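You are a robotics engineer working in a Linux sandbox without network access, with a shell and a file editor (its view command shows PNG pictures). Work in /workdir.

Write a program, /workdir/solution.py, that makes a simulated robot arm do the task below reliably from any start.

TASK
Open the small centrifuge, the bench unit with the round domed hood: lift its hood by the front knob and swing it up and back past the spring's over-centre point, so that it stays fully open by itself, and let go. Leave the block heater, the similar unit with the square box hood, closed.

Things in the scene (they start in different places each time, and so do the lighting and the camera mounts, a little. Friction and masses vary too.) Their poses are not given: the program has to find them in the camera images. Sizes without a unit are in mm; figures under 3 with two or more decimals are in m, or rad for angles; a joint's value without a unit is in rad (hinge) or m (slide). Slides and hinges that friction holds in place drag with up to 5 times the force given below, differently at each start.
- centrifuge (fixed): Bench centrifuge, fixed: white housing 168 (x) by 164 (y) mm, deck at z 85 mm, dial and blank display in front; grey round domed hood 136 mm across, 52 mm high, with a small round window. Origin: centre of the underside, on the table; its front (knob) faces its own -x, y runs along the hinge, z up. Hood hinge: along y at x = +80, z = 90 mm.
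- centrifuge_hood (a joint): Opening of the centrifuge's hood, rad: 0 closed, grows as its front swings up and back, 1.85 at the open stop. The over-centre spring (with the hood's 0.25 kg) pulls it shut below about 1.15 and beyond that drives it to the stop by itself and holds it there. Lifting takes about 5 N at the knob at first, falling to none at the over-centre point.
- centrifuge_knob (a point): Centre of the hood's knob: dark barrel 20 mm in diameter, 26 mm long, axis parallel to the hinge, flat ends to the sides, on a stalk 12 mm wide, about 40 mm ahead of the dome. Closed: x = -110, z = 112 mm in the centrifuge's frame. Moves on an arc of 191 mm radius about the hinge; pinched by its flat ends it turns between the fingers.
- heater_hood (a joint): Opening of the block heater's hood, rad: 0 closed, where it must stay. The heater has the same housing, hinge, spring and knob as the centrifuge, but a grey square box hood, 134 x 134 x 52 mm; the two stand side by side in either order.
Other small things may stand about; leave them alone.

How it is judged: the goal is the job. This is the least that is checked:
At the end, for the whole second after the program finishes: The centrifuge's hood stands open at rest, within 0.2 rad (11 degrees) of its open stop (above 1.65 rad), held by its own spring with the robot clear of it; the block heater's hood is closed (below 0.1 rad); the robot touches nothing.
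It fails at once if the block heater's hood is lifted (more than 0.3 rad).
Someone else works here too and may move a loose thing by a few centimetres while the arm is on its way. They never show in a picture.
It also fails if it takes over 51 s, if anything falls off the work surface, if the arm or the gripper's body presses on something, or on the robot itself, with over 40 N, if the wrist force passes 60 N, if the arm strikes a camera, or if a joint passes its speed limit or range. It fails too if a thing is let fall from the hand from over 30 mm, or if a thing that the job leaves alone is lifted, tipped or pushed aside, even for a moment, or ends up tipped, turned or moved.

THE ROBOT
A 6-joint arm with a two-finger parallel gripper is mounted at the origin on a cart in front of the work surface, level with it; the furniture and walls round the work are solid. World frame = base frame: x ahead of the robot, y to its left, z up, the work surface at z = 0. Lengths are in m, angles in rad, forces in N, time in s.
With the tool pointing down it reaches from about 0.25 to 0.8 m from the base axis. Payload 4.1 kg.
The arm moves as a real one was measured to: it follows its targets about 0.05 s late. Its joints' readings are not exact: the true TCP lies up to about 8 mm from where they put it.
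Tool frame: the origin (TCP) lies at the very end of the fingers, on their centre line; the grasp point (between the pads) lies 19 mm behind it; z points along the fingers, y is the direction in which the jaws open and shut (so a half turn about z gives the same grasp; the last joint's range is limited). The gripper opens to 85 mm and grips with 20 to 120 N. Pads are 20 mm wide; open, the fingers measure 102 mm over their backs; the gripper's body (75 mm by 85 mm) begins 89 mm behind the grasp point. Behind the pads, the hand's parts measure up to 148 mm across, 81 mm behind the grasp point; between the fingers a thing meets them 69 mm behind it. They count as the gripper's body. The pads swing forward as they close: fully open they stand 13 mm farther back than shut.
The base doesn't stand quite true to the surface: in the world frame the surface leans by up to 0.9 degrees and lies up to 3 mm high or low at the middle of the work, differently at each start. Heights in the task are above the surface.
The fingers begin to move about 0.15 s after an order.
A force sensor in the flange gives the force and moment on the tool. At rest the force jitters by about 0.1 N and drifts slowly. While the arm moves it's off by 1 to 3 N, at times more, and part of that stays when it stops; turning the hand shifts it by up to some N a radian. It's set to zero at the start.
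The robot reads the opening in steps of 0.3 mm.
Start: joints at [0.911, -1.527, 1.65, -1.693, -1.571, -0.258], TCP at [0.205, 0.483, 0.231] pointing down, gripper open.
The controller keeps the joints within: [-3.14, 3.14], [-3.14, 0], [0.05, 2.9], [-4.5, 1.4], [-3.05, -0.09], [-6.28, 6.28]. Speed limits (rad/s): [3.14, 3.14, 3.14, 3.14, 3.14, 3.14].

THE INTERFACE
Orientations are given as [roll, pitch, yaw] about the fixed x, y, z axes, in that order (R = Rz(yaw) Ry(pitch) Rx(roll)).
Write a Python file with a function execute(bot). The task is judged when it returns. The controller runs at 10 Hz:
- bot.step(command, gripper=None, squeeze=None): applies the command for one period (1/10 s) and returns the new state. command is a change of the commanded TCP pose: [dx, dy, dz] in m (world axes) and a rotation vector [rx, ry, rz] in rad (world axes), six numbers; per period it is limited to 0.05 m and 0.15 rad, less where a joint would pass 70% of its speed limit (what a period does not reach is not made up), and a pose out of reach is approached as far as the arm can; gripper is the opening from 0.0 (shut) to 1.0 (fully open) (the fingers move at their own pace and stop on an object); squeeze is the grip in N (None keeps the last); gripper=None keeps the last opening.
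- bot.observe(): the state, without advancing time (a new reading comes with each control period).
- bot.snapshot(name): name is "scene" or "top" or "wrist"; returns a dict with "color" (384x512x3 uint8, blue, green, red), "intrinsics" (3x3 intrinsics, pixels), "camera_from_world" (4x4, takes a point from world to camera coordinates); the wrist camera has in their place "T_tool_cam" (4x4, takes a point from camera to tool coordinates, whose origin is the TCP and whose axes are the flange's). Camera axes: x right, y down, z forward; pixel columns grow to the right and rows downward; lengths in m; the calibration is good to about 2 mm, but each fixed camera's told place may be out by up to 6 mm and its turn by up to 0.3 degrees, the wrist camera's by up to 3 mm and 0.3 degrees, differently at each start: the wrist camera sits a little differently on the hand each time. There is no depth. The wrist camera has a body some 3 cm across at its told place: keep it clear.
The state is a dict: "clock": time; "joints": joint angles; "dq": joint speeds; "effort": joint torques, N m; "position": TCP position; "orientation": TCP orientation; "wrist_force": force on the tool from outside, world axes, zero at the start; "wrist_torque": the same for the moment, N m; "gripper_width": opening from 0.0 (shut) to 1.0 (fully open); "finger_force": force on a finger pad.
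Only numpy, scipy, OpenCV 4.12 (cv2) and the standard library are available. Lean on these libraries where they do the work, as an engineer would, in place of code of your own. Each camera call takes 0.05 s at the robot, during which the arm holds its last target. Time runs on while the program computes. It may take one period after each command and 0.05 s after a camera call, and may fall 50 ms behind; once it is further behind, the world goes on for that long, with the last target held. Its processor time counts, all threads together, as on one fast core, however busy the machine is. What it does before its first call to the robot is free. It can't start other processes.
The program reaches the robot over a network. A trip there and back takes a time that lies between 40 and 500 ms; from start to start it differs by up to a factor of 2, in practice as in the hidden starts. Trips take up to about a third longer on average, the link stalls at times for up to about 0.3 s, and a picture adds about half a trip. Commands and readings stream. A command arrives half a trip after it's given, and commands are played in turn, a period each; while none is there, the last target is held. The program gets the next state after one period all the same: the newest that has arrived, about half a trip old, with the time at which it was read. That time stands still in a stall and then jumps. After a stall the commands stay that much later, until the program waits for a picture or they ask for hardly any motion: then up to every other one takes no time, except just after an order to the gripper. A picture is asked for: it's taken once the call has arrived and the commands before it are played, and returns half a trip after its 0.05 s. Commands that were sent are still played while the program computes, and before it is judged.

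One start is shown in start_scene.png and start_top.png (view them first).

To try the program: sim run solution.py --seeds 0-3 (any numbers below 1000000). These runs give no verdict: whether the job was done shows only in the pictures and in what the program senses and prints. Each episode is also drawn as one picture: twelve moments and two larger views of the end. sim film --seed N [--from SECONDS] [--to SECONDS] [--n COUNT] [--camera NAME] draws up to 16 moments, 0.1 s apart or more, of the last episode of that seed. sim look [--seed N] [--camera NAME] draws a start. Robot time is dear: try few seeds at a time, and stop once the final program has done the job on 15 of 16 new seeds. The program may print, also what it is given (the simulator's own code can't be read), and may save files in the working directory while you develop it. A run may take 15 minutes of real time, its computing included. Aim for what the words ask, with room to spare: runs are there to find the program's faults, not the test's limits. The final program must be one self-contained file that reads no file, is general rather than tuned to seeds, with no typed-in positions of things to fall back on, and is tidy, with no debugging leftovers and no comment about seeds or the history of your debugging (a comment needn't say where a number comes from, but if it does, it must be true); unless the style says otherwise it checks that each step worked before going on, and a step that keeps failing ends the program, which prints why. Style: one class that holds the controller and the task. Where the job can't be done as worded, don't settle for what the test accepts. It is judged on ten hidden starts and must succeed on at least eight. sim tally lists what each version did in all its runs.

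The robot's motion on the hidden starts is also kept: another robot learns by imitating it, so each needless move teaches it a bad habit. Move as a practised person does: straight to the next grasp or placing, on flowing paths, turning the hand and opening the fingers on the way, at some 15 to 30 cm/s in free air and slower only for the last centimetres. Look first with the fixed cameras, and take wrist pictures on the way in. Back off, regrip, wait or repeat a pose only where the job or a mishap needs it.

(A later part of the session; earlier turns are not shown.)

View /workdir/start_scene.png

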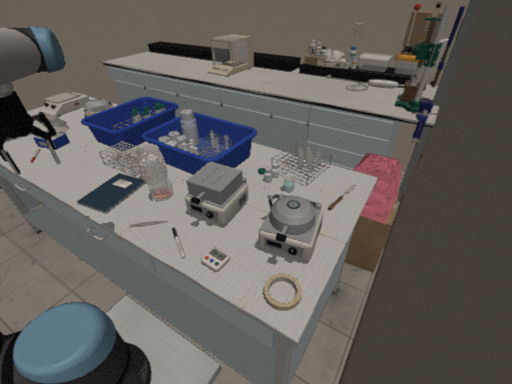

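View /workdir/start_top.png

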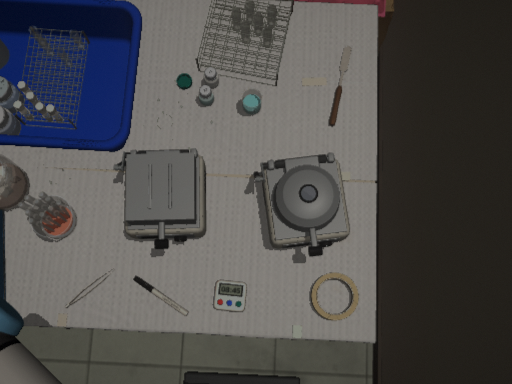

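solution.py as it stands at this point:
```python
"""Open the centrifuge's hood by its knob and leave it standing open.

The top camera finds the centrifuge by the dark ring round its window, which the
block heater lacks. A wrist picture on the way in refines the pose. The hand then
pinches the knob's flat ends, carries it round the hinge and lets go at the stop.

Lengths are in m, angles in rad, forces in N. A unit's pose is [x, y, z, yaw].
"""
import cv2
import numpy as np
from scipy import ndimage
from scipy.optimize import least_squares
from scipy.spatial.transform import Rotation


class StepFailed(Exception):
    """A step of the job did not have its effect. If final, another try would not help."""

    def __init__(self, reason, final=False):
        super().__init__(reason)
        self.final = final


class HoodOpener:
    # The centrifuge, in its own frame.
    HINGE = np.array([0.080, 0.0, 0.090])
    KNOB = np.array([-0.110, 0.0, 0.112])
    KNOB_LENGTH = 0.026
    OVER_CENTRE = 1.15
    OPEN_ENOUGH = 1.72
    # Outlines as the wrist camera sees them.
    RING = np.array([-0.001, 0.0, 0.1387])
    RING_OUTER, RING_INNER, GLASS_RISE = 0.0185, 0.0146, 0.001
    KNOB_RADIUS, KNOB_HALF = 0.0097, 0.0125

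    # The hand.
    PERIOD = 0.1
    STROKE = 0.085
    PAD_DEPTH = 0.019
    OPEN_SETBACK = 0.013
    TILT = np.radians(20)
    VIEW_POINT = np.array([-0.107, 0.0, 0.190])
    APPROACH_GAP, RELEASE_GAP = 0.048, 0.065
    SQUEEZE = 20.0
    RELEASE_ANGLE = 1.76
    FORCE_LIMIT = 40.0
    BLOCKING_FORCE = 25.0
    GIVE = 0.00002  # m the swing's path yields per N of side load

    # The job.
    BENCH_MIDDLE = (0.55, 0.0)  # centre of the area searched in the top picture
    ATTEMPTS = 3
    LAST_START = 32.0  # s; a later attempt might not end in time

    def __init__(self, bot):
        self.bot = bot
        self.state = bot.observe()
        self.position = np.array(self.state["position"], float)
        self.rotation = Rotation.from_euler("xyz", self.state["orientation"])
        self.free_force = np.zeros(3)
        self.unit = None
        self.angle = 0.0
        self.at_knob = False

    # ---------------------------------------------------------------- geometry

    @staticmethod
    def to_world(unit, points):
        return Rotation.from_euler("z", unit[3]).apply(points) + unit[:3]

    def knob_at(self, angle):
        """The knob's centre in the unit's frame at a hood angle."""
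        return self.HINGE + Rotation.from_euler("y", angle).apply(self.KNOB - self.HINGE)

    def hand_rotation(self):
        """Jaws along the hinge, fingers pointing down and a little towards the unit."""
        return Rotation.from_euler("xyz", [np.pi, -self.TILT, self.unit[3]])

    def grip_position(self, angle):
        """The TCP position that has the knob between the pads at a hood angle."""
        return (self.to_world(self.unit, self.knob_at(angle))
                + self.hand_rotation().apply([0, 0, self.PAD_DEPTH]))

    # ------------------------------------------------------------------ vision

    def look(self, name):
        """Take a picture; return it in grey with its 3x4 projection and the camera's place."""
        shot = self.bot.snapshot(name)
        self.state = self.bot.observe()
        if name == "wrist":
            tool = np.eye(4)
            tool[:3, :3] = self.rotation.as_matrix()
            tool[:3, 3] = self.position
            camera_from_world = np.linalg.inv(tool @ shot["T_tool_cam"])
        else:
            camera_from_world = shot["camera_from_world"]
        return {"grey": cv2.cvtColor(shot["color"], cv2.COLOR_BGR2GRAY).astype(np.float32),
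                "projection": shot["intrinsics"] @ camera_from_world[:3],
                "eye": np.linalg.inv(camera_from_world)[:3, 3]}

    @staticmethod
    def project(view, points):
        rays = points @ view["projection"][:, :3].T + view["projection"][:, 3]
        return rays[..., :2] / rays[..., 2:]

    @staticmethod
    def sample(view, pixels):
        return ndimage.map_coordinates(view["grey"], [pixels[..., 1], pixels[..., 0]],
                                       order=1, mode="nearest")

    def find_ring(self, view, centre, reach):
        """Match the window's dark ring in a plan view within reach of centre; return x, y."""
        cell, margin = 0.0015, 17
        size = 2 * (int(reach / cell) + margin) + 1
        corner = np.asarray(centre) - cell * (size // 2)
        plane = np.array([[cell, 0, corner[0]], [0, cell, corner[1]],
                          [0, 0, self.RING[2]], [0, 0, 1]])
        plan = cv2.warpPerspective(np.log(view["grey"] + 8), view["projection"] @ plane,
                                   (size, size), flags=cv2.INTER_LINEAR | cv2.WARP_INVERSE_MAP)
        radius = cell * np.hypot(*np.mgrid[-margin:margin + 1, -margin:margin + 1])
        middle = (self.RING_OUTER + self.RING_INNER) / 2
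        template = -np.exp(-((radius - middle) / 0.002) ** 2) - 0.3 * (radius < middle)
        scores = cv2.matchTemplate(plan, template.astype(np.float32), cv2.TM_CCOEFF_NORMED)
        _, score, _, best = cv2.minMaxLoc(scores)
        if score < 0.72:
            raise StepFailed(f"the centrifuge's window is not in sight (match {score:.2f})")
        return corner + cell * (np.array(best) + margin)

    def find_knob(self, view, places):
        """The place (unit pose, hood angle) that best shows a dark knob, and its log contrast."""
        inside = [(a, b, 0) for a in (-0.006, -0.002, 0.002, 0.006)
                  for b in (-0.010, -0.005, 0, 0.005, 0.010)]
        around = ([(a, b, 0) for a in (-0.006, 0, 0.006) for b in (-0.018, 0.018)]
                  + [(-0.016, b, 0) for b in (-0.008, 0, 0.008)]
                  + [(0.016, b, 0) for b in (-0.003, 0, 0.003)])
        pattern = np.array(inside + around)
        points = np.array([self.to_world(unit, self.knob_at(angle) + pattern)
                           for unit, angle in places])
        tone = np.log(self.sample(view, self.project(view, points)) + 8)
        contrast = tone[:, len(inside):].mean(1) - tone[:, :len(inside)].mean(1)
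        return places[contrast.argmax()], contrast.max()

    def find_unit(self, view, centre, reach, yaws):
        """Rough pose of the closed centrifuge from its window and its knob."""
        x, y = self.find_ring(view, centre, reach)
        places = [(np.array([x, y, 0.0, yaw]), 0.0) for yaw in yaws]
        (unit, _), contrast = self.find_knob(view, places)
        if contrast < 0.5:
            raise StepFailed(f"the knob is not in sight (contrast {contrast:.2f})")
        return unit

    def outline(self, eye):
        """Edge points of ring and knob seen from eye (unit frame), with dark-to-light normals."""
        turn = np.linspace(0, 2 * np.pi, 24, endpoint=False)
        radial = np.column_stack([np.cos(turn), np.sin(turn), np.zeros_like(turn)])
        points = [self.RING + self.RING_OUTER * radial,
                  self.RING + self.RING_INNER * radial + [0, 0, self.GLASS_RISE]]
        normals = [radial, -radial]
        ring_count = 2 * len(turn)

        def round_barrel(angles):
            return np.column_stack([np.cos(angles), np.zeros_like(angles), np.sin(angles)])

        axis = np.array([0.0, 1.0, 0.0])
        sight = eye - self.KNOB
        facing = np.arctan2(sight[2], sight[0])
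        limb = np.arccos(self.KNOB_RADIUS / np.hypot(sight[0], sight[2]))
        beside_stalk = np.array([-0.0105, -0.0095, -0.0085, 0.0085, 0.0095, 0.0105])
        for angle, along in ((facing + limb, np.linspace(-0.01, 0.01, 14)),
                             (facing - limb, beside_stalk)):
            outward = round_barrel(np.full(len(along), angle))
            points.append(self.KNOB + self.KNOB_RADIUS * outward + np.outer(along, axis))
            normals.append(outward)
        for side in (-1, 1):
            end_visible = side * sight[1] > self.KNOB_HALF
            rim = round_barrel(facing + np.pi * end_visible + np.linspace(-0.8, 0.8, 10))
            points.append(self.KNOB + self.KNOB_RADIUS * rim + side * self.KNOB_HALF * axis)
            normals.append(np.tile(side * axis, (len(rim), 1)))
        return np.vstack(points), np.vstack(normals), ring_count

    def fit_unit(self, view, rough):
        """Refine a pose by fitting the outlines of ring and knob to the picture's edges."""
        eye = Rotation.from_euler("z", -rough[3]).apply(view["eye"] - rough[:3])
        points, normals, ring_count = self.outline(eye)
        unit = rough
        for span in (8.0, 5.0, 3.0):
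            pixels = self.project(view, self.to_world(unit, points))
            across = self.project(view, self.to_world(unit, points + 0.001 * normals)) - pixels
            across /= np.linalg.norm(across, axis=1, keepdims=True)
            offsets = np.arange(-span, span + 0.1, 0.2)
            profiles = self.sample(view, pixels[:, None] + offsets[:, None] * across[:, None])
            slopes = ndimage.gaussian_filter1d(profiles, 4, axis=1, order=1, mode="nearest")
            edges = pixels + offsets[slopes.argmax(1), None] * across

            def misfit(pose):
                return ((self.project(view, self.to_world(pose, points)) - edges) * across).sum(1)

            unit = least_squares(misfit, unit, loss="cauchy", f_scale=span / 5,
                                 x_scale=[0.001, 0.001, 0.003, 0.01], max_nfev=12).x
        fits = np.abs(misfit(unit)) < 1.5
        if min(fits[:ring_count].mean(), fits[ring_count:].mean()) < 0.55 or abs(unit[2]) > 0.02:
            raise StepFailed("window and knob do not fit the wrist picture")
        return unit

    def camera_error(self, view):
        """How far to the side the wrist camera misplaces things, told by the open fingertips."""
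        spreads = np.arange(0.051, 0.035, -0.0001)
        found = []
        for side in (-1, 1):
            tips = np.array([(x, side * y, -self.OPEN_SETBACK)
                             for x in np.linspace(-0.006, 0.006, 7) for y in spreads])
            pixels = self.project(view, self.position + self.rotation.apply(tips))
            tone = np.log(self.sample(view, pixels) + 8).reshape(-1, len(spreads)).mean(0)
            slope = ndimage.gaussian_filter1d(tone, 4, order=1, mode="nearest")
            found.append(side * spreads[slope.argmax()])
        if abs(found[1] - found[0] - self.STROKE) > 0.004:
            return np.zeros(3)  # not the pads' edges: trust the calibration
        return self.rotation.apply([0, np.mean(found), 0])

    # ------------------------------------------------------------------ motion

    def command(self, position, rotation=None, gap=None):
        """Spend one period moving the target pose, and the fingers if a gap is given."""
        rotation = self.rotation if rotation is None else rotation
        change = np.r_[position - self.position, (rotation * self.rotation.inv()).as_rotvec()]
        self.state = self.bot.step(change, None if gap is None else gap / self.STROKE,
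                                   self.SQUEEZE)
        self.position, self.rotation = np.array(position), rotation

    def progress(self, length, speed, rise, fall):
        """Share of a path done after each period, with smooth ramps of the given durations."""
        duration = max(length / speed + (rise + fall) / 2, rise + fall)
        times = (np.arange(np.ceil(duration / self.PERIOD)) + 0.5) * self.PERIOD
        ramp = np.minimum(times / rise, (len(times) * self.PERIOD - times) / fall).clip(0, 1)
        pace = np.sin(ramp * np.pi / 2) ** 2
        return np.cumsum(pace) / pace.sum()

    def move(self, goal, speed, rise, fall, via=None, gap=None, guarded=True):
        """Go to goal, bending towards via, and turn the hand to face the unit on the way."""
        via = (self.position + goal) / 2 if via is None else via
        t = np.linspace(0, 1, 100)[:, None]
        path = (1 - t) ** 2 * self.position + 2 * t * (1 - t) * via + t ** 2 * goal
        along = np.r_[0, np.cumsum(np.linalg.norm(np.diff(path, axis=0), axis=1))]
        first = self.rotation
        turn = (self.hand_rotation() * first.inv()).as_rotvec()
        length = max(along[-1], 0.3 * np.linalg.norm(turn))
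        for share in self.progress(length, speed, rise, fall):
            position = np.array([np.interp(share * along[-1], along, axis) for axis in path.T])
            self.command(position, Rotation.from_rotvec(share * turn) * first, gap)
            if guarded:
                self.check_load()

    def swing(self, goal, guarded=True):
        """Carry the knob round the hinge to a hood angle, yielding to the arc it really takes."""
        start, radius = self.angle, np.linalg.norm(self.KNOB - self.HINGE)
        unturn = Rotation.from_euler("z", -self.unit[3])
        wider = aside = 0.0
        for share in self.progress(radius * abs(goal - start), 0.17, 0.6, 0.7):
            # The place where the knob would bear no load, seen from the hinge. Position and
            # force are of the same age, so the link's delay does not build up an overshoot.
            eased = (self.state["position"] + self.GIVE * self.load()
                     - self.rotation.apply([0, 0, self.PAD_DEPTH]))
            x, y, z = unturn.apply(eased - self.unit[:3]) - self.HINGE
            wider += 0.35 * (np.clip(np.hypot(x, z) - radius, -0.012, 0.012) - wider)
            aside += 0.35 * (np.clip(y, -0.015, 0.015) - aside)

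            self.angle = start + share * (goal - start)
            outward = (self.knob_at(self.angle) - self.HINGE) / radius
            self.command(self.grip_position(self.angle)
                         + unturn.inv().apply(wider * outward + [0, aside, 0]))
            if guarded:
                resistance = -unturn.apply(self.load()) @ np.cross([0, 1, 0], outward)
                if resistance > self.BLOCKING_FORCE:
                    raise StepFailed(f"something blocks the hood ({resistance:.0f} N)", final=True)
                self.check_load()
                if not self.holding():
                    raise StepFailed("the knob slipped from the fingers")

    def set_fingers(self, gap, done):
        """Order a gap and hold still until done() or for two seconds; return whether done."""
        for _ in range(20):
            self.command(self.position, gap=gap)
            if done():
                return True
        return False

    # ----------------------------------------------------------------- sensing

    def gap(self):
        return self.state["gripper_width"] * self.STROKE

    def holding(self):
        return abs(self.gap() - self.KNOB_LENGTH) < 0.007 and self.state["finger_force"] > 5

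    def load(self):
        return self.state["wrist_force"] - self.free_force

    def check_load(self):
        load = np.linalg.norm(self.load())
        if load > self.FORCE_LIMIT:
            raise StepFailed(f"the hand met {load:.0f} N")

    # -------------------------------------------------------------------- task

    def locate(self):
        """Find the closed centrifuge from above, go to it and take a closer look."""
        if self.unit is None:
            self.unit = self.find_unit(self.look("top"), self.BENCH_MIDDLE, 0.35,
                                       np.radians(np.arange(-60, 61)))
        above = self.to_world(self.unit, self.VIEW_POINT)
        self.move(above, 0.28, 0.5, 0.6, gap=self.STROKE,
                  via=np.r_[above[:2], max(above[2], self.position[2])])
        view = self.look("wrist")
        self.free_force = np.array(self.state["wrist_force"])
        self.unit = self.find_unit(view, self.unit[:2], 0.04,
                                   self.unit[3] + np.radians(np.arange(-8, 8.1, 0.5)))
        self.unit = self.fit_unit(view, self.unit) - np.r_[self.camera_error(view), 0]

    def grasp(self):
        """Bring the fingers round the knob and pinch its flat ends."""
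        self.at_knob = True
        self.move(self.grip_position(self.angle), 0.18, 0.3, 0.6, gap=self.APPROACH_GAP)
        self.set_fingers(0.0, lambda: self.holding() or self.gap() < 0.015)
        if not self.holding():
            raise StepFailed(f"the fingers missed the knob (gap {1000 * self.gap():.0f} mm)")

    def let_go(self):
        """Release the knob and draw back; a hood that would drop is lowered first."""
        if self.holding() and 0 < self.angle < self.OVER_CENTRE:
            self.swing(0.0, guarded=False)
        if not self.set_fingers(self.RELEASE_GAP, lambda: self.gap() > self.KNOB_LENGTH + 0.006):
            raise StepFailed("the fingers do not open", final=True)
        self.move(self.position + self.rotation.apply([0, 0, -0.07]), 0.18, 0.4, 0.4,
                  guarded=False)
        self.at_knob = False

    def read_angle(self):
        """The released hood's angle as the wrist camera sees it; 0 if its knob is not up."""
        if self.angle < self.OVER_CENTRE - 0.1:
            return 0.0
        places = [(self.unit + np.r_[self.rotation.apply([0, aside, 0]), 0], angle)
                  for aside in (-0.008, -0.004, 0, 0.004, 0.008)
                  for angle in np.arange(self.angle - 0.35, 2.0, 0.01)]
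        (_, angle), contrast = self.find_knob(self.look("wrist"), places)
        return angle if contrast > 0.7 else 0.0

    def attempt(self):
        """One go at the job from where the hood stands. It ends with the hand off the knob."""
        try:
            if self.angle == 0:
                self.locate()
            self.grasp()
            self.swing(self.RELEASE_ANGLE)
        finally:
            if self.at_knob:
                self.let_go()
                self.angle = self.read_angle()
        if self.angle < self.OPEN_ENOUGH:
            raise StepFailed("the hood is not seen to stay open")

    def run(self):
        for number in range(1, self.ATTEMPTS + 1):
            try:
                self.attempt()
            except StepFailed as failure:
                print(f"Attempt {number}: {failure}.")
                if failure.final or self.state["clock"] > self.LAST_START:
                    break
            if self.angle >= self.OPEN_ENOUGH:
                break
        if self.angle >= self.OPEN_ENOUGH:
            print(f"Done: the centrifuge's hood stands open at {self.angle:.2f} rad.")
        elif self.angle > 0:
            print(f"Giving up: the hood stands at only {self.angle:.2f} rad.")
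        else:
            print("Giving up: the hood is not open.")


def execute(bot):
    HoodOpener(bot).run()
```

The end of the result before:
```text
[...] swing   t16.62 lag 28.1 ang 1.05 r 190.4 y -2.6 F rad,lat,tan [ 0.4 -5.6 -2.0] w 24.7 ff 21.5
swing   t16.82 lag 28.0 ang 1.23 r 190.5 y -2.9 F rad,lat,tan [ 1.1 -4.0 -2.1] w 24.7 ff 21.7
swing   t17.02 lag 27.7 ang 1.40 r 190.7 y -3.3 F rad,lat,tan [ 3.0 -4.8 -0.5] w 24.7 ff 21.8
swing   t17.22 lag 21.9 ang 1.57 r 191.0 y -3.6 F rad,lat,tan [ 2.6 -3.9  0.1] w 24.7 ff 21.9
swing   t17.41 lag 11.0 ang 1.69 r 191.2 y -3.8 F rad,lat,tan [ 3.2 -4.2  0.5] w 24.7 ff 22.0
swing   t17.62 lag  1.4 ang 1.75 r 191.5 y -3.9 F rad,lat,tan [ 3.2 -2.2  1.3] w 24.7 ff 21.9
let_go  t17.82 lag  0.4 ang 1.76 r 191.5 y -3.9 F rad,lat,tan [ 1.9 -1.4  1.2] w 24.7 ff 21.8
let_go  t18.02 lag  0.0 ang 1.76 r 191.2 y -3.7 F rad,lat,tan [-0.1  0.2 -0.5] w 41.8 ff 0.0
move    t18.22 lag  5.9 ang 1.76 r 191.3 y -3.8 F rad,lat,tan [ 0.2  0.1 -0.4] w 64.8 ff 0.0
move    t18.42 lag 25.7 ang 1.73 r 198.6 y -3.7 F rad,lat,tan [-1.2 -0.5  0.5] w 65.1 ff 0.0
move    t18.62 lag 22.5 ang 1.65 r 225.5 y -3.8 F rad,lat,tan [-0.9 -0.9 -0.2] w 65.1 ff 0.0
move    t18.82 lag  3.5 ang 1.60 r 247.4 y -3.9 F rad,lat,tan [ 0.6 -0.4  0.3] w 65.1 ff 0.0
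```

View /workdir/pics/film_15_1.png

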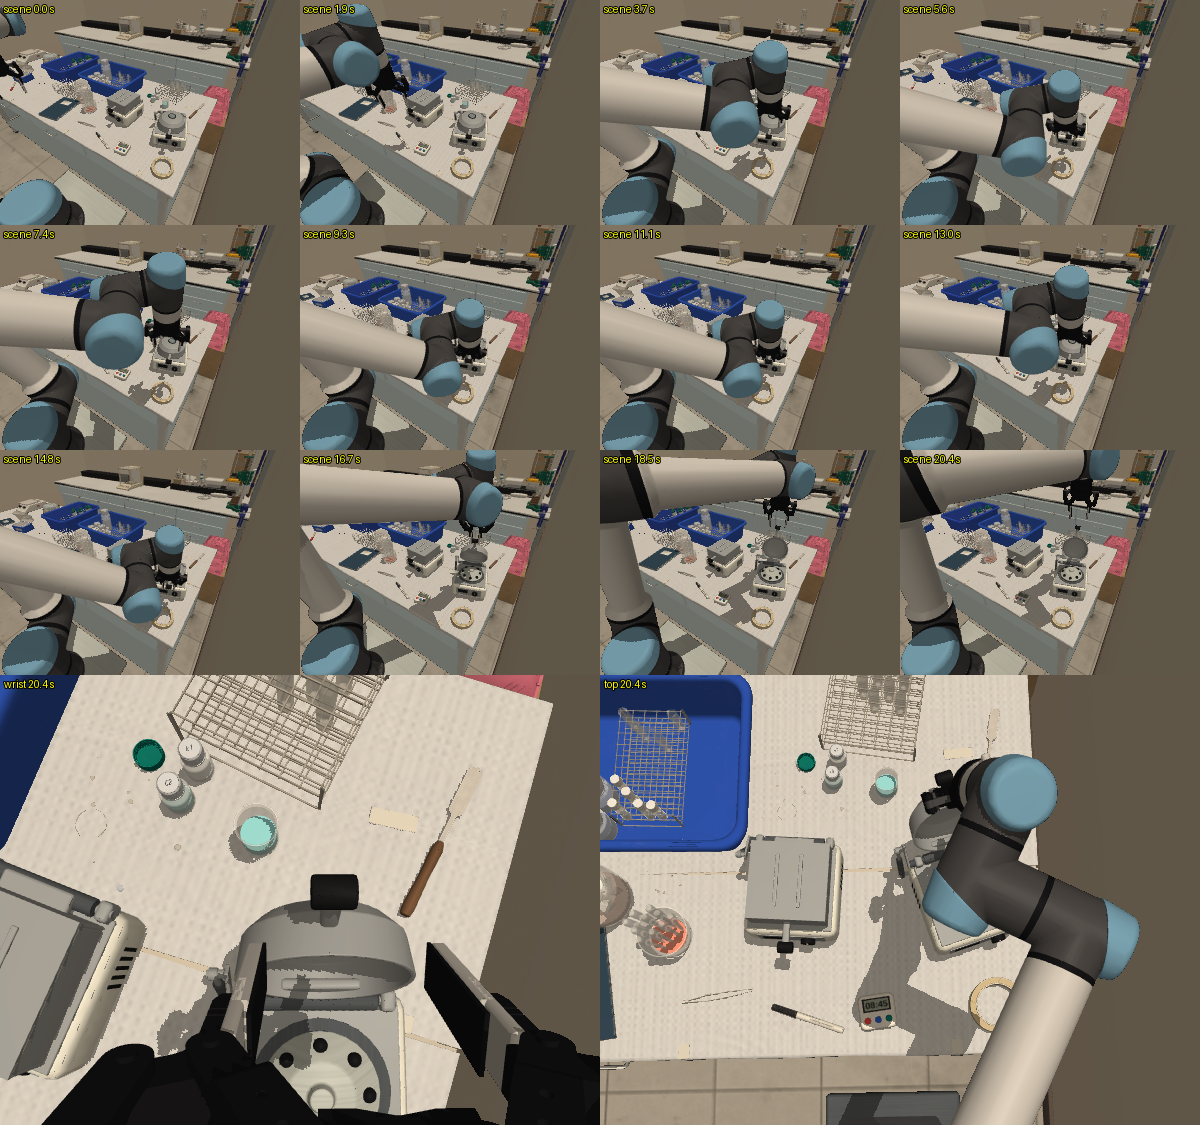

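```bash
cd /workdir; python3 - <<'E'
s=open('solution.py').read()
a=s.index('    def swing(self'); b=s.index('    def set_fingers')
s=s[:a]+'''    def swing(self, goal, guarded=True):
        """Carry the knob round the hinge to a hood angle, yielding to the arc it really takes."""
        start = self.angle
        facing = Rotation.from_euler("z", self.unit[3])
        axis = facing.apply([0, 1, 0])
        stray = self.off_arc(self.position)
        for share in self.progress(self.ARC_RADIUS * abs(goal - start), 0.17, 0.6, 0.7):
            # The knob pulls the hand onto the true arc, so the target follows the measured place.
            stray += 0.35 * (self.off_arc(self.state["position"] + self.GIVE * self.load()) - stray)
            self.angle = start + share * (goal - start)
            outward = facing.apply(self.knob_at(self.angle) - self.HINGE) / self.ARC_RADIUS
            self.command(self.grip_position(self.angle) + stray[0] * outward + stray[1] * axis)
            if guarded:
                resistance = self.load() @ np.cross(outward, axis)
                if resistance > self.BLOCKING_FORCE:
                    raise StepFailed(f"something blocks the hood ({resistance:.0f} N)", final=True)
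                self.check_load()
                if not self.holding():
                    raise StepFailed("the knob slipped from the fingers")

'''+s[b:]
s=s.replace('''    # ------------------------------------------------------------------ vision
''','''    def off_arc(self, position):
        """How far a TCP position puts the pads off the knob's arc: outwards and along the hinge."""
        pads = position - self.rotation.apply([0, 0, self.PAD_DEPTH])
        x, y, z = Rotation.from_euler("z", -self.unit[3]).apply(pads - self.unit[:3]) - self.HINGE
        return np.clip([np.hypot(x, z) - self.ARC_RADIUS, y], -0.015, 0.015)

    # ------------------------------------------------------------------ vision
''').replace('''    KNOB_LENGTH = 0.026
''','''    KNOB_LENGTH = 0.026
    ARC_RADIUS = np.linalg.norm(KNOB - HINGE)
''').replace('''        if self.holding() and 0 < self.angle < self.OVER_CENTRE:
            self.swing(0.0, guarded=False)''','''        if self.holding() and self.NEARLY_SHUT < self.angle < self.OVER_CENTRE:
            self.swing(self.NEARLY_SHUT, guarded=False)''').replace('''    OVER_CENTRE = 1.15
''','''    NEARLY_SHUT = 0.02
    OVER_CENTRE = 1.15
''').replace("and lets go at the stop.","and lets go\njust short of the open stop.").replace('''        self.angle = 0.0
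        self.at_knob = False
''','''        self.angle = 0.0  # the hood's angle, as last carried or seen
        self.at_knob = False
''')
open('solution.py','w').write(s)
E
cat solution.py; sim run solution.py --seeds 1000-1003
```

```text
"""Open the centrifuge's hood by its knob and leave it standing open.

The top camera finds the centrifuge by the dark ring round its window, which the
block heater lacks. A wrist picture on the way in refines the pose. The hand then
pinches the knob's flat ends, carries it round the hinge and lets go
just short of the open stop.

Lengths are in m, angles in rad, forces in N. A unit's pose is [x, y, z, yaw].
"""
import cv2
import numpy as np
from scipy import ndimage
from scipy.optimize import least_squares
from scipy.spatial.transform import Rotation


class StepFailed(Exception):
    """A step of the job did not have its effect. If final, another try would not help."""

    def __init__(self, reason, final=False):
        super().__init__(reason)
        self.final = final


class HoodOpener:
    # The centrifuge, in its own frame.
    HINGE = np.array([0.080, 0.0, 0.090])
    KNOB = np.array([-0.110, 0.0, 0.112])
    KNOB_LENGTH = 0.026
    ARC_RADIUS = np.linalg.norm(KNOB - HINGE)
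    NEARLY_SHUT = 0.02
    OVER_CENTRE = 1.15
    OPEN_ENOUGH = 1.72
    # Outlines as the wrist camera sees them.
    RING = np.array([-0.001, 0.0, 0.1387])
    RING_OUTER, RING_INNER, GLASS_RISE = 0.0185, 0.0146, 0.001
    KNOB_RADIUS, KNOB_HALF = 0.0097, 0.0125

    # The hand.
    PERIOD = 0.1
    STROKE = 0.085
    PAD_DEPTH = 0.019
    OPEN_SETBACK = 0.013
    TILT = np.radians(20)
    VIEW_POINT = np.array([-0.107, 0.0, 0.190])
    APPROACH_GAP, RELEASE_GAP = 0.048, 0.065
    SQUEEZE = 20.0
    RELEASE_ANGLE = 1.76
    FORCE_LIMIT = 40.0
    BLOCKING_FORCE = 25.0
    GIVE = 0.00002  # m the swing's path yields per N of side load

    # The job.
    BENCH_MIDDLE = (0.55, 0.0)  # centre of the area searched in the top picture
    ATTEMPTS = 3
    LAST_START = 32.0  # s; a later attempt might not end in time

    def __init__(self, bot):
        self.bot = bot
        self.state = bot.observe()
        self.position = np.array(self.state["position"], float)
        self.rotation = Rotation.from_euler("xyz", self.state["orientation"])
        self.free_force = np.zeros(3)
        self.unit = None
        self.angle = 0.0  # the hood's angle, as last carried or seen
        self.at_knob = False

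    # ---------------------------------------------------------------- geometry

    @staticmethod
    def to_world(unit, points):
        return Rotation.from_euler("z", unit[3]).apply(points) + unit[:3]

    def knob_at(self, angle):
        """The knob's centre in the unit's frame at a hood angle."""
        return self.HINGE + Rotation.from_euler("y", angle).apply(self.KNOB - self.HINGE)

    def hand_rotation(self):
        """Jaws along the hinge, fingers pointing down and a little towards the unit."""
        return Rotation.from_euler("xyz", [np.pi, -self.TILT, self.unit[3]])

    def grip_position(self, angle):
        """The TCP position that has the knob between the pads at a hood angle."""
        return (self.to_world(self.unit, self.knob_at(angle))
                + self.hand_rotation().apply([0, 0, self.PAD_DEPTH]))

    def off_arc(self, position):
        """How far a TCP position puts the pads off the knob's arc: outwards and along the hinge."""
        pads = position - self.rotation.apply([0, 0, self.PAD_DEPTH])
        x, y, z = Rotation.from_euler("z", -self.unit[3]).apply(pads - self.unit[:3]) - self.HINGE
        return np.clip([np.hypot(x, z) - self.ARC_RADIUS, y], -0.015, 0.015)

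    # ------------------------------------------------------------------ vision

    def look(self, name):
        """Take a picture; return it in grey with its 3x4 projection and the camera's place."""
        shot = self.bot.snapshot(name)
        self.state = self.bot.observe()
        if name == "wrist":
            tool = np.eye(4)
            tool[:3, :3] = self.rotation.as_matrix()
            tool[:3, 3] = self.position
            camera_from_world = np.linalg.inv(tool @ shot["T_tool_cam"])
        else:
            camera_from_world = shot["camera_from_world"]
        return {"grey": cv2.cvtColor(shot["color"], cv2.COLOR_BGR2GRAY).astype(np.float32),
                "projection": shot["intrinsics"] @ camera_from_world[:3],
                "eye": np.linalg.inv(camera_from_world)[:3, 3]}

    @staticmethod
    def project(view, points):
        rays = points @ view["projection"][:, :3].T + view["projection"][:, 3]
        return rays[..., :2] / rays[..., 2:]

    @staticmethod
    def sample(view, pixels):
        return ndimage.map_coordinates(view["grey"], [pixels[..., 1], pixels[..., 0]],
                                       order=1, mode="nearest")

    def find_ring(self, view, centre, reach):
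        """Match the window's dark ring in a plan view within reach of centre; return x, y."""
        cell, margin = 0.0015, 17
        size = 2 * (int(reach / cell) + margin) + 1
        corner = np.asarray(centre) - cell * (size // 2)
        plane = np.array([[cell, 0, corner[0]], [0, cell, corner[1]],
                          [0, 0, self.RING[2]], [0, 0, 1]])
        plan = cv2.warpPerspective(np.log(view["grey"] + 8), view["projection"] @ plane,
                                   (size, size), flags=cv2.INTER_LINEAR | cv2.WARP_INVERSE_MAP)
        radius = cell * np.hypot(*np.mgrid[-margin:margin + 1, -margin:margin + 1])
        middle = (self.RING_OUTER + self.RING_INNER) / 2
        template = -np.exp(-((radius - middle) / 0.002) ** 2) - 0.3 * (radius < middle)
        scores = cv2.matchTemplate(plan, template.astype(np.float32), cv2.TM_CCOEFF_NORMED)
        _, score, _, best = cv2.minMaxLoc(scores)
        if score < 0.72:
            raise StepFailed(f"the centrifuge's window is not in sight (match {score:.2f})")
        return corner + cell * (np.array(best) + margin)

    def find_knob(self, view, places):
        """The place (unit pose, hood angle) that best shows a dark knob, and its log contrast."""
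        inside = [(a, b, 0) for a in (-0.006, -0.002, 0.002, 0.006)
                  for b in (-0.010, -0.005, 0, 0.005, 0.010)]
        around = ([(a, b, 0) for a in (-0.006, 0, 0.006) for b in (-0.018, 0.018)]
                  + [(-0.016, b, 0) for b in (-0.008, 0, 0.008)]
                  + [(0.016, b, 0) for b in (-0.003, 0, 0.003)])
        pattern = np.array(inside + around)
        points = np.array([self.to_world(unit, self.knob_at(angle) + pattern)
                           for unit, angle in places])
        tone = np.log(self.sample(view, self.project(view, points)) + 8)
        contrast = tone[:, len(inside):].mean(1) - tone[:, :len(inside)].mean(1)
        return places[contrast.argmax()], contrast.max()

    def find_unit(self, view, centre, reach, yaws):
        """Rough pose of the closed centrifuge from its window and its knob."""
        x, y = self.find_ring(view, centre, reach)
        places = [(np.array([x, y, 0.0, yaw]), 0.0) for yaw in yaws]
        (unit, _), contrast = self.find_knob(view, places)
        if contrast < 0.5:
            raise StepFailed(f"the knob is not in sight (contrast {contrast:.2f})")
        return unit

    def outline(self, eye):
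        """Edge points of ring and knob seen from eye (unit frame), with dark-to-light normals."""
        turn = np.linspace(0, 2 * np.pi, 24, endpoint=False)
        radial = np.column_stack([np.cos(turn), np.sin(turn), np.zeros_like(turn)])
        points = [self.RING + self.RING_OUTER * radial,
                  self.RING + self.RING_INNER * radial + [0, 0, self.GLASS_RISE]]
        normals = [radial, -radial]
        ring_count = 2 * len(turn)

        def round_barrel(angles):
            return np.column_stack([np.cos(angles), np.zeros_like(angles), np.sin(angles)])

        axis = np.array([0.0, 1.0, 0.0])
        sight = eye - self.KNOB
        facing = np.arctan2(sight[2], sight[0])
        limb = np.arccos(self.KNOB_RADIUS / np.hypot(sight[0], sight[2]))
        beside_stalk = np.array([-0.0105, -0.0095, -0.0085, 0.0085, 0.0095, 0.0105])
        for angle, along in ((facing + limb, np.linspace(-0.01, 0.01, 14)),
                             (facing - limb, beside_stalk)):
            outward = round_barrel(np.full(len(along), angle))
            points.append(self.KNOB + self.KNOB_RADIUS * outward + np.outer(along, axis))
            normals.append(outward)
        for side in (-1, 1):
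            end_visible = side * sight[1] > self.KNOB_HALF
            rim = round_barrel(facing + np.pi * end_visible + np.linspace(-0.8, 0.8, 10))
            points.append(self.KNOB + self.KNOB_RADIUS * rim + side * self.KNOB_HALF * axis)
            normals.append(np.tile(side * axis, (len(rim), 1)))
        return np.vstack(points), np.vstack(normals), ring_count

    def fit_unit(self, view, rough):
        """Refine a pose by fitting the outlines of ring and knob to the picture's edges."""
        eye = Rotation.from_euler("z", -rough[3]).apply(view["eye"] - rough[:3])
        points, normals, ring_count = self.outline(eye)
        unit = rough
        for span in (8.0, 5.0, 3.0):
            pixels = self.project(view, self.to_world(unit, points))
            across = self.project(view, self.to_world(unit, points + 0.001 * normals)) - pixels
            across /= np.linalg.norm(across, axis=1, keepdims=True)
            offsets = np.arange(-span, span + 0.1, 0.2)
            profiles = self.sample(view, pixels[:, None] + offsets[:, None] * across[:, None])
            slopes = ndimage.gaussian_filter1d(profiles, 4, axis=1, order=1, mode="nearest")
            edges = pixels + offsets[slopes.argmax(1), None] * across

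            def misfit(pose):
                return ((self.project(view, self.to_world(pose, points)) - edges) * across).sum(1)

            unit = least_squares(misfit, unit, loss="cauchy", f_scale=span / 5,
                                 x_scale=[0.001, 0.001, 0.003, 0.01], max_nfev=12).x
        fits = np.abs(misfit(unit)) < 1.5
        if min(fits[:ring_count].mean(), fits[ring_count:].mean()) < 0.55 or abs(unit[2]) > 0.02:
            raise StepFailed("window and knob do not fit the wrist picture")
        return unit

    def camera_error(self, view):
        """How far to the side the wrist camera misplaces things, told by the open fingertips."""
        spreads = np.arange(0.051, 0.035, -0.0001)
        found = []
        for side in (-1, 1):
            tips = np.array([(x, side * y, -self.OPEN_SETBACK)
                             for x in np.linspace(-0.006, 0.006, 7) for y in spreads])
            pixels = self.project(view, self.position + self.rotation.apply(tips))
            tone = np.log(self.sample(view, pixels) + 8).reshape(-1, len(spreads)).mean(0)
            slope = ndimage.gaussian_filter1d(tone, 4, order=1, mode="nearest")
            found.append(side * spreads[slope.argmax()])
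        if abs(found[1] - found[0] - self.STROKE) > 0.004:
            return np.zeros(3)  # not the pads' edges: trust the calibration
        return self.rotation.apply([0, np.mean(found), 0])

    # ------------------------------------------------------------------ motion

    def command(self, position, rotation=None, gap=None):
        """Spend one period moving the target pose, and the fingers if a gap is given."""
        rotation = self.rotation if rotation is None else rotation
        change = np.r_[position - self.position, (rotation * self.rotation.inv()).as_rotvec()]
        self.state = self.bot.step(change, None if gap is None else gap / self.STROKE,
                                   self.SQUEEZE)
        self.position, self.rotation = np.array(position), rotation

    def progress(self, length, speed, rise, fall):
        """Share of a path done after each period, with smooth ramps of the given durations."""
        duration = max(length / speed + (rise + fall) / 2, rise + fall)
        times = (np.arange(np.ceil(duration / self.PERIOD)) + 0.5) * self.PERIOD
        ramp = np.minimum(times / rise, (len(times) * self.PERIOD - times) / fall).clip(0, 1)
        pace = np.sin(ramp * np.pi / 2) ** 2
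        return np.cumsum(pace) / pace.sum()

    def move(self, goal, speed, rise, fall, via=None, gap=None, guarded=True):
        """Go to goal, bending towards via, and turn the hand to face the unit on the way."""
        via = (self.position + goal) / 2 if via is None else via
        t = np.linspace(0, 1, 100)[:, None]
        path = (1 - t) ** 2 * self.position + 2 * t * (1 - t) * via + t ** 2 * goal
        along = np.r_[0, np.cumsum(np.linalg.norm(np.diff(path, axis=0), axis=1))]
        first = self.rotation
        turn = (self.hand_rotation() * first.inv()).as_rotvec()
        length = max(along[-1], 0.3 * np.linalg.norm(turn))
        for share in self.progress(length, speed, rise, fall):
            position = np.array([np.interp(share * along[-1], along, axis) for axis in path.T])
            self.command(position, Rotation.from_rotvec(share * turn) * first, gap)
            if guarded:
                self.check_load()

    def swing(self, goal, guarded=True):
        """Carry the knob round the hinge to a hood angle, yielding to the arc it really takes."""
        start = self.angle
        facing = Rotation.from_euler("z", self.unit[3])
        axis = facing.apply([0, 1, 0])
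        stray = self.off_arc(self.position)
        for share in self.progress(self.ARC_RADIUS * abs(goal - start), 0.17, 0.6, 0.7):
            # The knob pulls the hand onto the true arc, so the target follows the measured place.
            stray += 0.35 * (self.off_arc(self.state["position"] + self.GIVE * self.load()) - stray)
            self.angle = start + share * (goal - start)
            outward = facing.apply(self.knob_at(self.angle) - self.HINGE) / self.ARC_RADIUS
            self.command(self.grip_position(self.angle) + stray[0] * outward + stray[1] * axis)
            if guarded:
                resistance = self.load() @ np.cross(outward, axis)
                if resistance > self.BLOCKING_FORCE:
                    raise StepFailed(f"something blocks the hood ({resistance:.0f} N)", final=True)
                self.check_load()
                if not self.holding():
                    raise StepFailed("the knob slipped from the fingers")

    def set_fingers(self, gap, done):
        """Order a gap and hold still until done() or for two seconds; return whether done."""
        for _ in range(20):
            self.command(self.position, gap=gap)
            if done():
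                return True
        return False

    # ----------------------------------------------------------------- sensing

    def gap(self):
        return self.state["gripper_width"] * self.STROKE

    def holding(self):
        return abs(self.gap() - self.KNOB_LENGTH) < 0.007 and self.state["finger_force"] > 5

    def load(self):
        return self.state["wrist_force"] - self.free_force

    def check_load(self):
        load = np.linalg.norm(self.load())
        if load > self.FORCE_LIMIT:
            raise StepFailed(f"the hand met {load:.0f} N")

    # -------------------------------------------------------------------- task

    def locate(self):
        """Find the closed centrifuge from above, go to it and take a closer look."""
        if self.unit is None:
            self.unit = self.find_unit(self.look("top"), self.BENCH_MIDDLE, 0.35,
                                       np.radians(np.arange(-60, 61)))
        above = self.to_world(self.unit, self.VIEW_POINT)
        self.move(above, 0.28, 0.5, 0.6, gap=self.STROKE,
                  via=np.r_[above[:2], max(above[2], self.position[2])])
        view = self.look("wrist")
        self.free_force = np.array(self.state["wrist_force"])
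        self.unit = self.find_unit(view, self.unit[:2], 0.04,
                                   self.unit[3] + np.radians(np.arange(-8, 8.1, 0.5)))
        self.unit = self.fit_unit(view, self.unit) - np.r_[self.camera_error(view), 0]

    def grasp(self):
        """Bring the fingers round the knob and pinch its flat ends."""
        self.at_knob = True
        self.move(self.grip_position(self.angle), 0.18, 0.3, 0.6, gap=self.APPROACH_GAP)
        self.set_fingers(0.0, lambda: self.holding() or self.gap() < 0.015)
        if not self.holding():
            raise StepFailed(f"the fingers missed the knob (gap {1000 * self.gap():.0f} mm)")

    def let_go(self):
        """Release the knob and draw back; a hood that would drop is lowered first."""
        if self.holding() and self.NEARLY_SHUT < self.angle < self.OVER_CENTRE:
            self.swing(self.NEARLY_SHUT, guarded=False)
        if not self.set_fingers(self.RELEASE_GAP, lambda: self.gap() > self.KNOB_LENGTH + 0.006):
            raise StepFailed("the fingers do not open", final=True)
        self.move(self.position + self.rotation.apply([0, 0, -0.07]), 0.18, 0.4, 0.4,
                  guarded=False)
        self.at_knob = False

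    def read_angle(self):
        """The released hood's angle as the wrist camera sees it; 0 if its knob is not up."""
        if self.angle < self.OVER_CENTRE - 0.1:
            return 0.0
        places = [(self.unit + np.r_[self.rotation.apply([0, aside, 0]), 0], angle)
                  for aside in (-0.008, -0.004, 0, 0.004, 0.008)
                  for angle in np.arange(self.angle - 0.35, 2.0, 0.01)]
        (_, angle), contrast = self.find_knob(self.look("wrist"), places)
        return angle if contrast > 0.7 else 0.0

    def attempt(self):
        """One go at the job from where the hood stands. It ends with the hand off the knob."""
        try:
            if self.angle == 0:
                self.locate()
            self.grasp()
            self.swing(self.RELEASE_ANGLE)
        finally:
            if self.at_knob:
                self.let_go()
                self.angle = self.read_angle()
        if self.angle < self.OPEN_ENOUGH:
            raise StepFailed("the hood is not seen to stay open")

    def run(self):
        for number in range(1, self.ATTEMPTS + 1):
            try:
                self.attempt()
            except StepFailed as failure:
                print(f"Attempt {number}: {failure}.")
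                if failure.final or self.state["clock"] > self.LAST_START:
                    break
            if self.angle >= self.OPEN_ENOUGH:
                break
        if self.angle >= self.OPEN_ENOUGH:
            print(f"Done: the centrifuge's hood stands open at {self.angle:.2f} rad.")
        elif self.angle > 0:
            print(f"Giving up: the hood stands at only {self.angle:.2f} rad.")
        else:
            print("Giving up: the hood is not open.")


def execute(bot):
    HoodOpener(bot).run()
seed 1000: ran (10.28 s)
  peaks (forces smoothed over 0.04 s; joint_speed as a share of its limit): {'wrist_N': 10.04, 'joint_speed': 0.26}
  printed:
    Done: the centrifuge's hood stands open at 1.86 rad.
seed 1001: ran (9.87 s)
  peaks (forces smoothed over 0.04 s; joint_speed as a share of its limit): {'wrist_N': 13.54, 'joint_speed': 0.23}
  printed:
    Done: the centrifuge's hood stands open at 1.85 rad.
seed 1002: ran (9.91 s)
  peaks (forces smoothed over 0.04 s; joint_speed as a share of its limit): {'wrist_N': 10.95, 'joint_speed': 0.28}
  printed:
    Done: the centrifuge's hood stands open at 1.84 rad.
seed 1003: ran (9.16 s)
  peaks (forces smoothed over 0.04 s; joint_speed as a share of its limit): {'wrist_N': 10.65, 'joint_speed': 0.22}
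  printed:
    Done: the centrifuge's hood stands open at 1.83 rad.
seed 1000 drawn, picture: /workdir/pics/film_19_1000.png
seed 1001 drawn, picture: /workdir/pics/film_19_1001.png
seed 1002 drawn, picture: /workdir/pics/film_19_1002.png
seed 1003 drawn, picture: /workdir/pics/film_19_1003.png
4 run
```

```bash
cd /workdir; sim run solution.py --seeds 1004-1015 | grep -v drawn; sim tally | tail -3
python3 -c "
import cv2,numpy as np,glob
I=[cv2.resize(cv2.imread(glob.glob(f'pics/film_*_{s}.png')[0])[675:],None,fx=.55,fy=.55,interpolation=cv2.INTER_AREA) for s in range(1000,1016)]
I+=[I[0]*0]*2
cv2.imwrite('m.png',np.vstack([np.hstack(I[i:i+3]) for i in range(0,18,3)]))"
```

View /workdir/m.png

```text
seed 1004: ran (9.08 s)
  peaks (forces smoothed over 0.04 s; joint_speed as a share of its limit): {'wrist_N': 10.42, 'joint_speed': 0.21}
  printed:
    Done: the centrifuge's hood stands open at 1.83 rad.
seed 1005: ran (9.02 s)
  peaks (forces smoothed over 0.04 s; joint_speed as a share of its limit): {'wrist_N': 12.72, 'joint_speed': 0.21}
  printed:
    Done: the centrifuge's hood stands open at 1.81 rad.
seed 1006: ran (10.23 s)
  peaks (forces smoothed over 0.04 s; joint_speed as a share of its limit): {'wrist_N': 10.51, 'joint_speed': 0.25}
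  printed:
    Done: the centrifuge's hood stands open at 1.86 rad.
seed 1007: ran (9.87 s)
  peaks (forces smoothed over 0.04 s; joint_speed as a share of its limit): {'wrist_N': 9.73, 'joint_speed': 0.25}
  printed:
    Done: the centrifuge's hood stands open at 1.83 rad.
seed 1008: ran (10.33 s)
  peaks (forces smoothed over 0.04 s; joint_speed as a share of its limit): {'wrist_N': 10.14, 'joint_speed': 0.26}
  printed:
    Done: the centrifuge's hood stands open at 1.83 rad.
seed 1009: ran (9.0 s)
  peaks (forces smoothed over 0.04 s; joint_speed as a share of its limit): {'wrist_N': 10.11, 'joint_speed': 0.19}
  printed:
    Done: the centrifuge's hood stands open at 1.83 rad.
seed 1010: ran (10.38 s)
  peaks (forces smoothed over 0.04 s; joint_speed as a share of its limit): {'wrist_N': 9.59, 'joint_speed': 0.28}
  printed:
    Done: the centrifuge's hood stands open at 1.83 rad.
seed 1011: ran (10.32 s)
  peaks (forces smoothed over 0.04 s; joint_speed as a share of its limit): {'wrist_N': 15.01, 'joint_speed': 0.27}
  printed:
    Done: the centrifuge's hood stands open at 1.83 rad.
seed 1012: ran (8.71 s)
  peaks (forces smoothed over 0.04 s; joint_speed as a share of its limit): {'wrist_N': 46.03, 'joint_speed': 0.21}
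  printed:
    Attempt 1: something blocks the hood (38 N).
    Giving up: the hood stands at only 1.53 rad.
seed 1013: ran (9.46 s)
  peaks (forces smoothed over 0.04 s; joint_speed as a share of its limit): {'wrist_N': 14.51, 'joint_speed': 0.19}
  printed:
    Done: the centrifuge's hood stands open at 1.84 rad.
seed 1014: ran (10.52 s)
  peaks (forces smoothed over 0.04 s; joint_speed as a share of its limit): {'wrist_N': 9.3, 'joint_speed': 0.3}
  printed:
    Done: the centrifuge's hood stands open at 1.84 rad.
seed 1015: ran (10.12 s)
  peaks (forces smoothed over 0.04 s; joint_speed as a share of its limit): {'wrist_N': 10.94, 'joint_speed': 0.29}
  printed:
    Done: the centrifuge's hood stands open at 1.83 rad.
12 run
version 6, dev.py: 1 runs, on seeds 8; peak wrist force 45 N, highest fall 0 mm, largest shift of a thing to be left alone 1 mm
version 7, fault.py: 1 runs, on seeds 1; peak wrist force 37 N, highest fall 0 mm, largest shift of a thing to be left alone 1 mm
version 8, solution.py as it stands: 16 runs, on seeds 1000-1015; peak wrist force 46 N, highest fall 0 mm, largest shift of a thing to be left alone 1 mm
```

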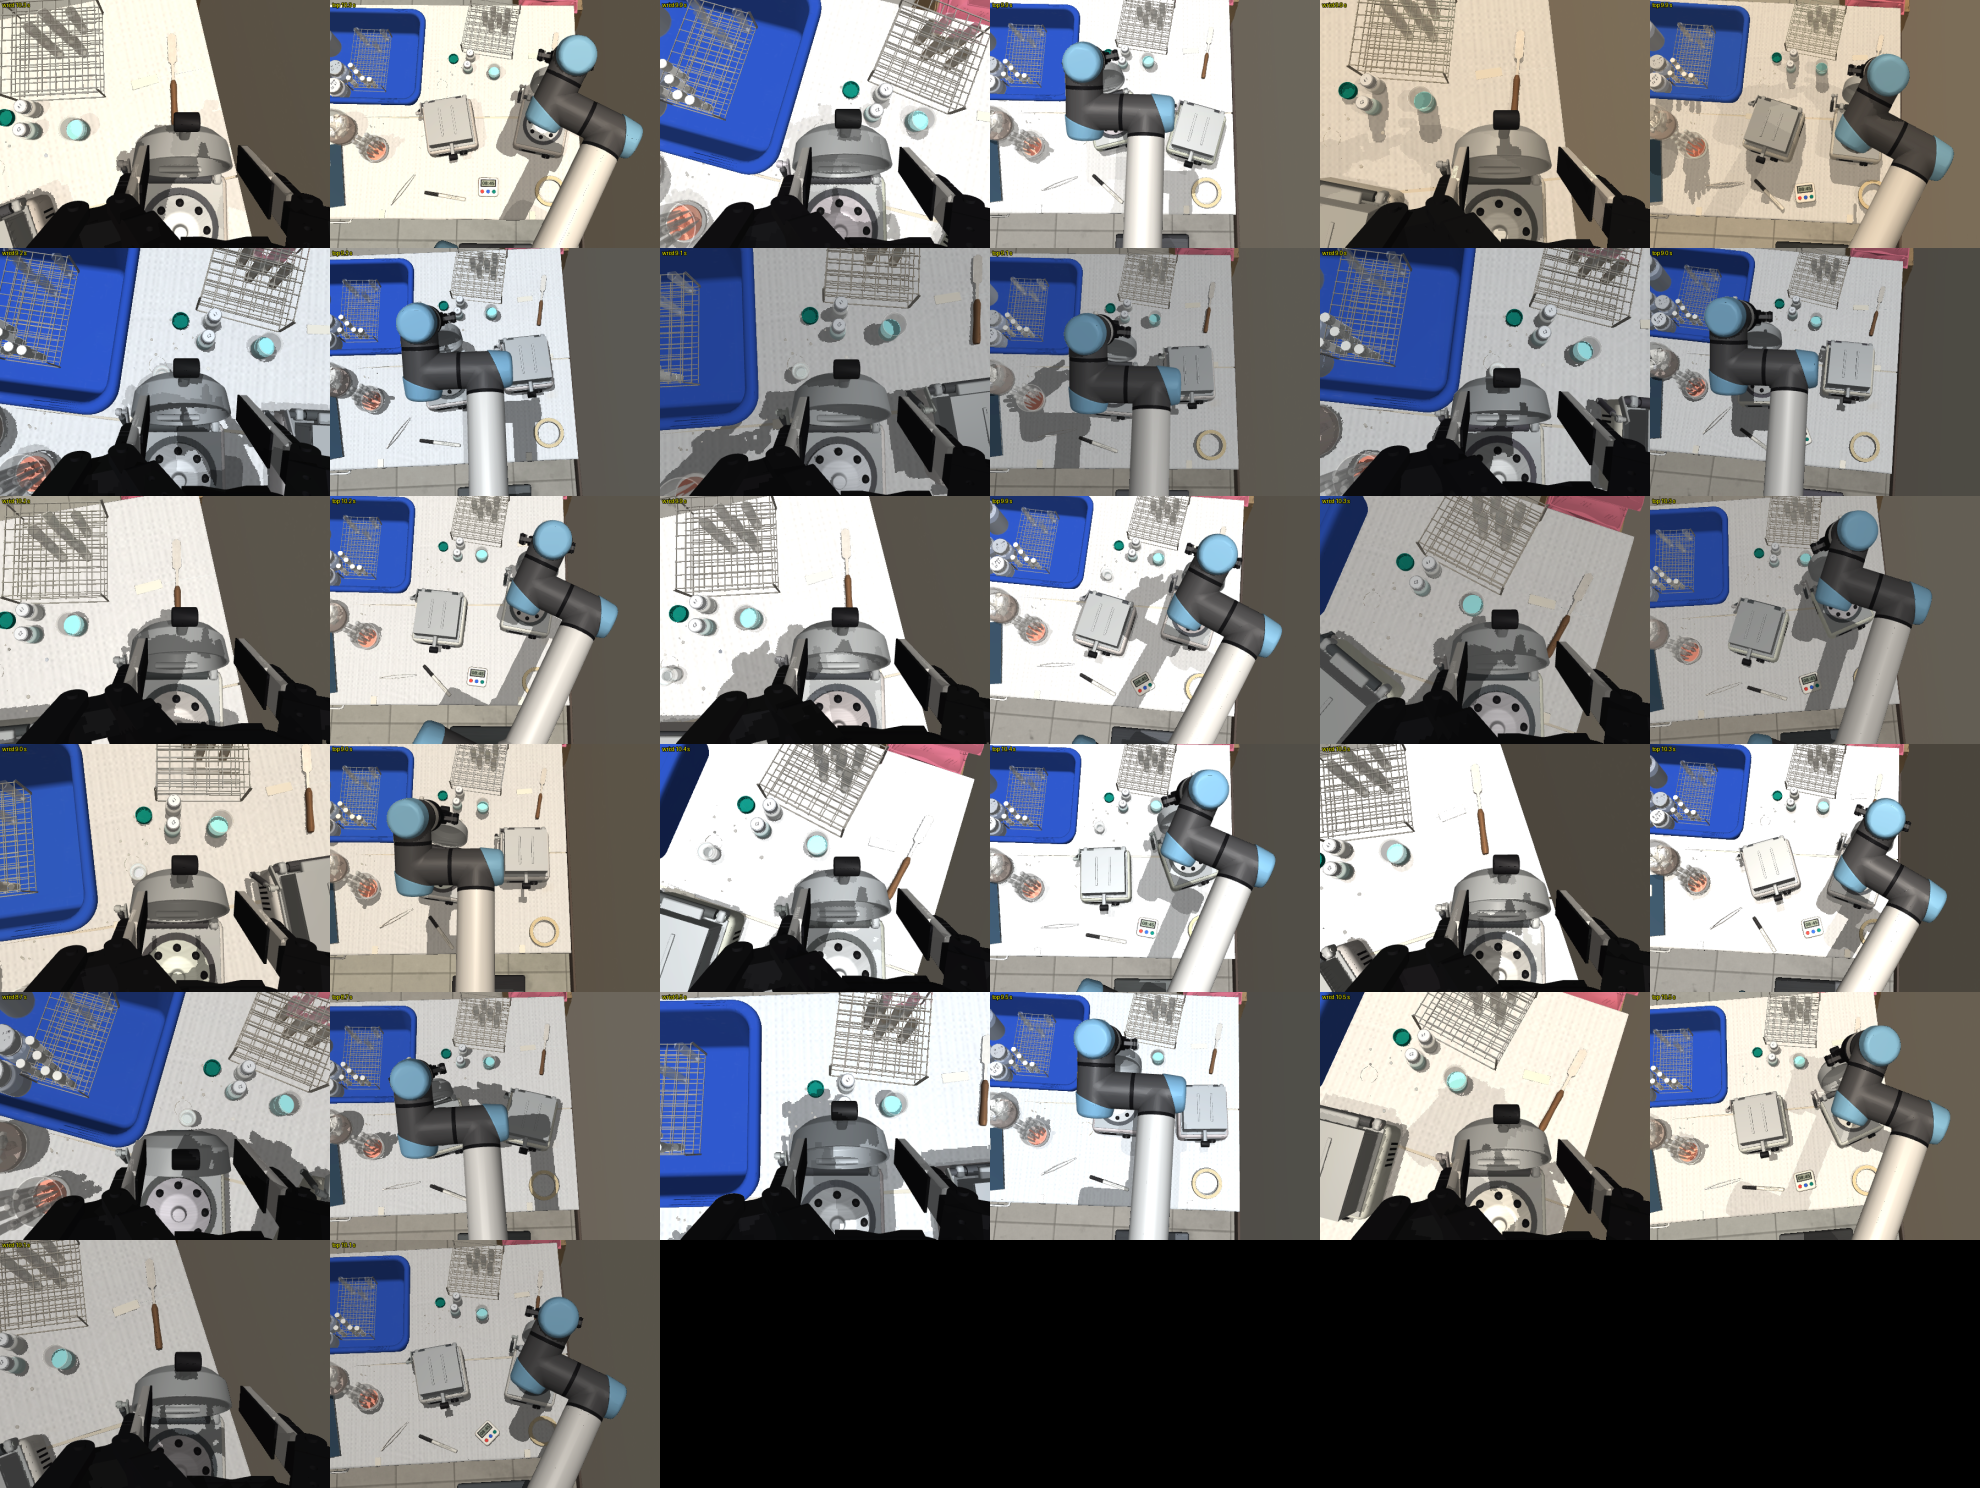

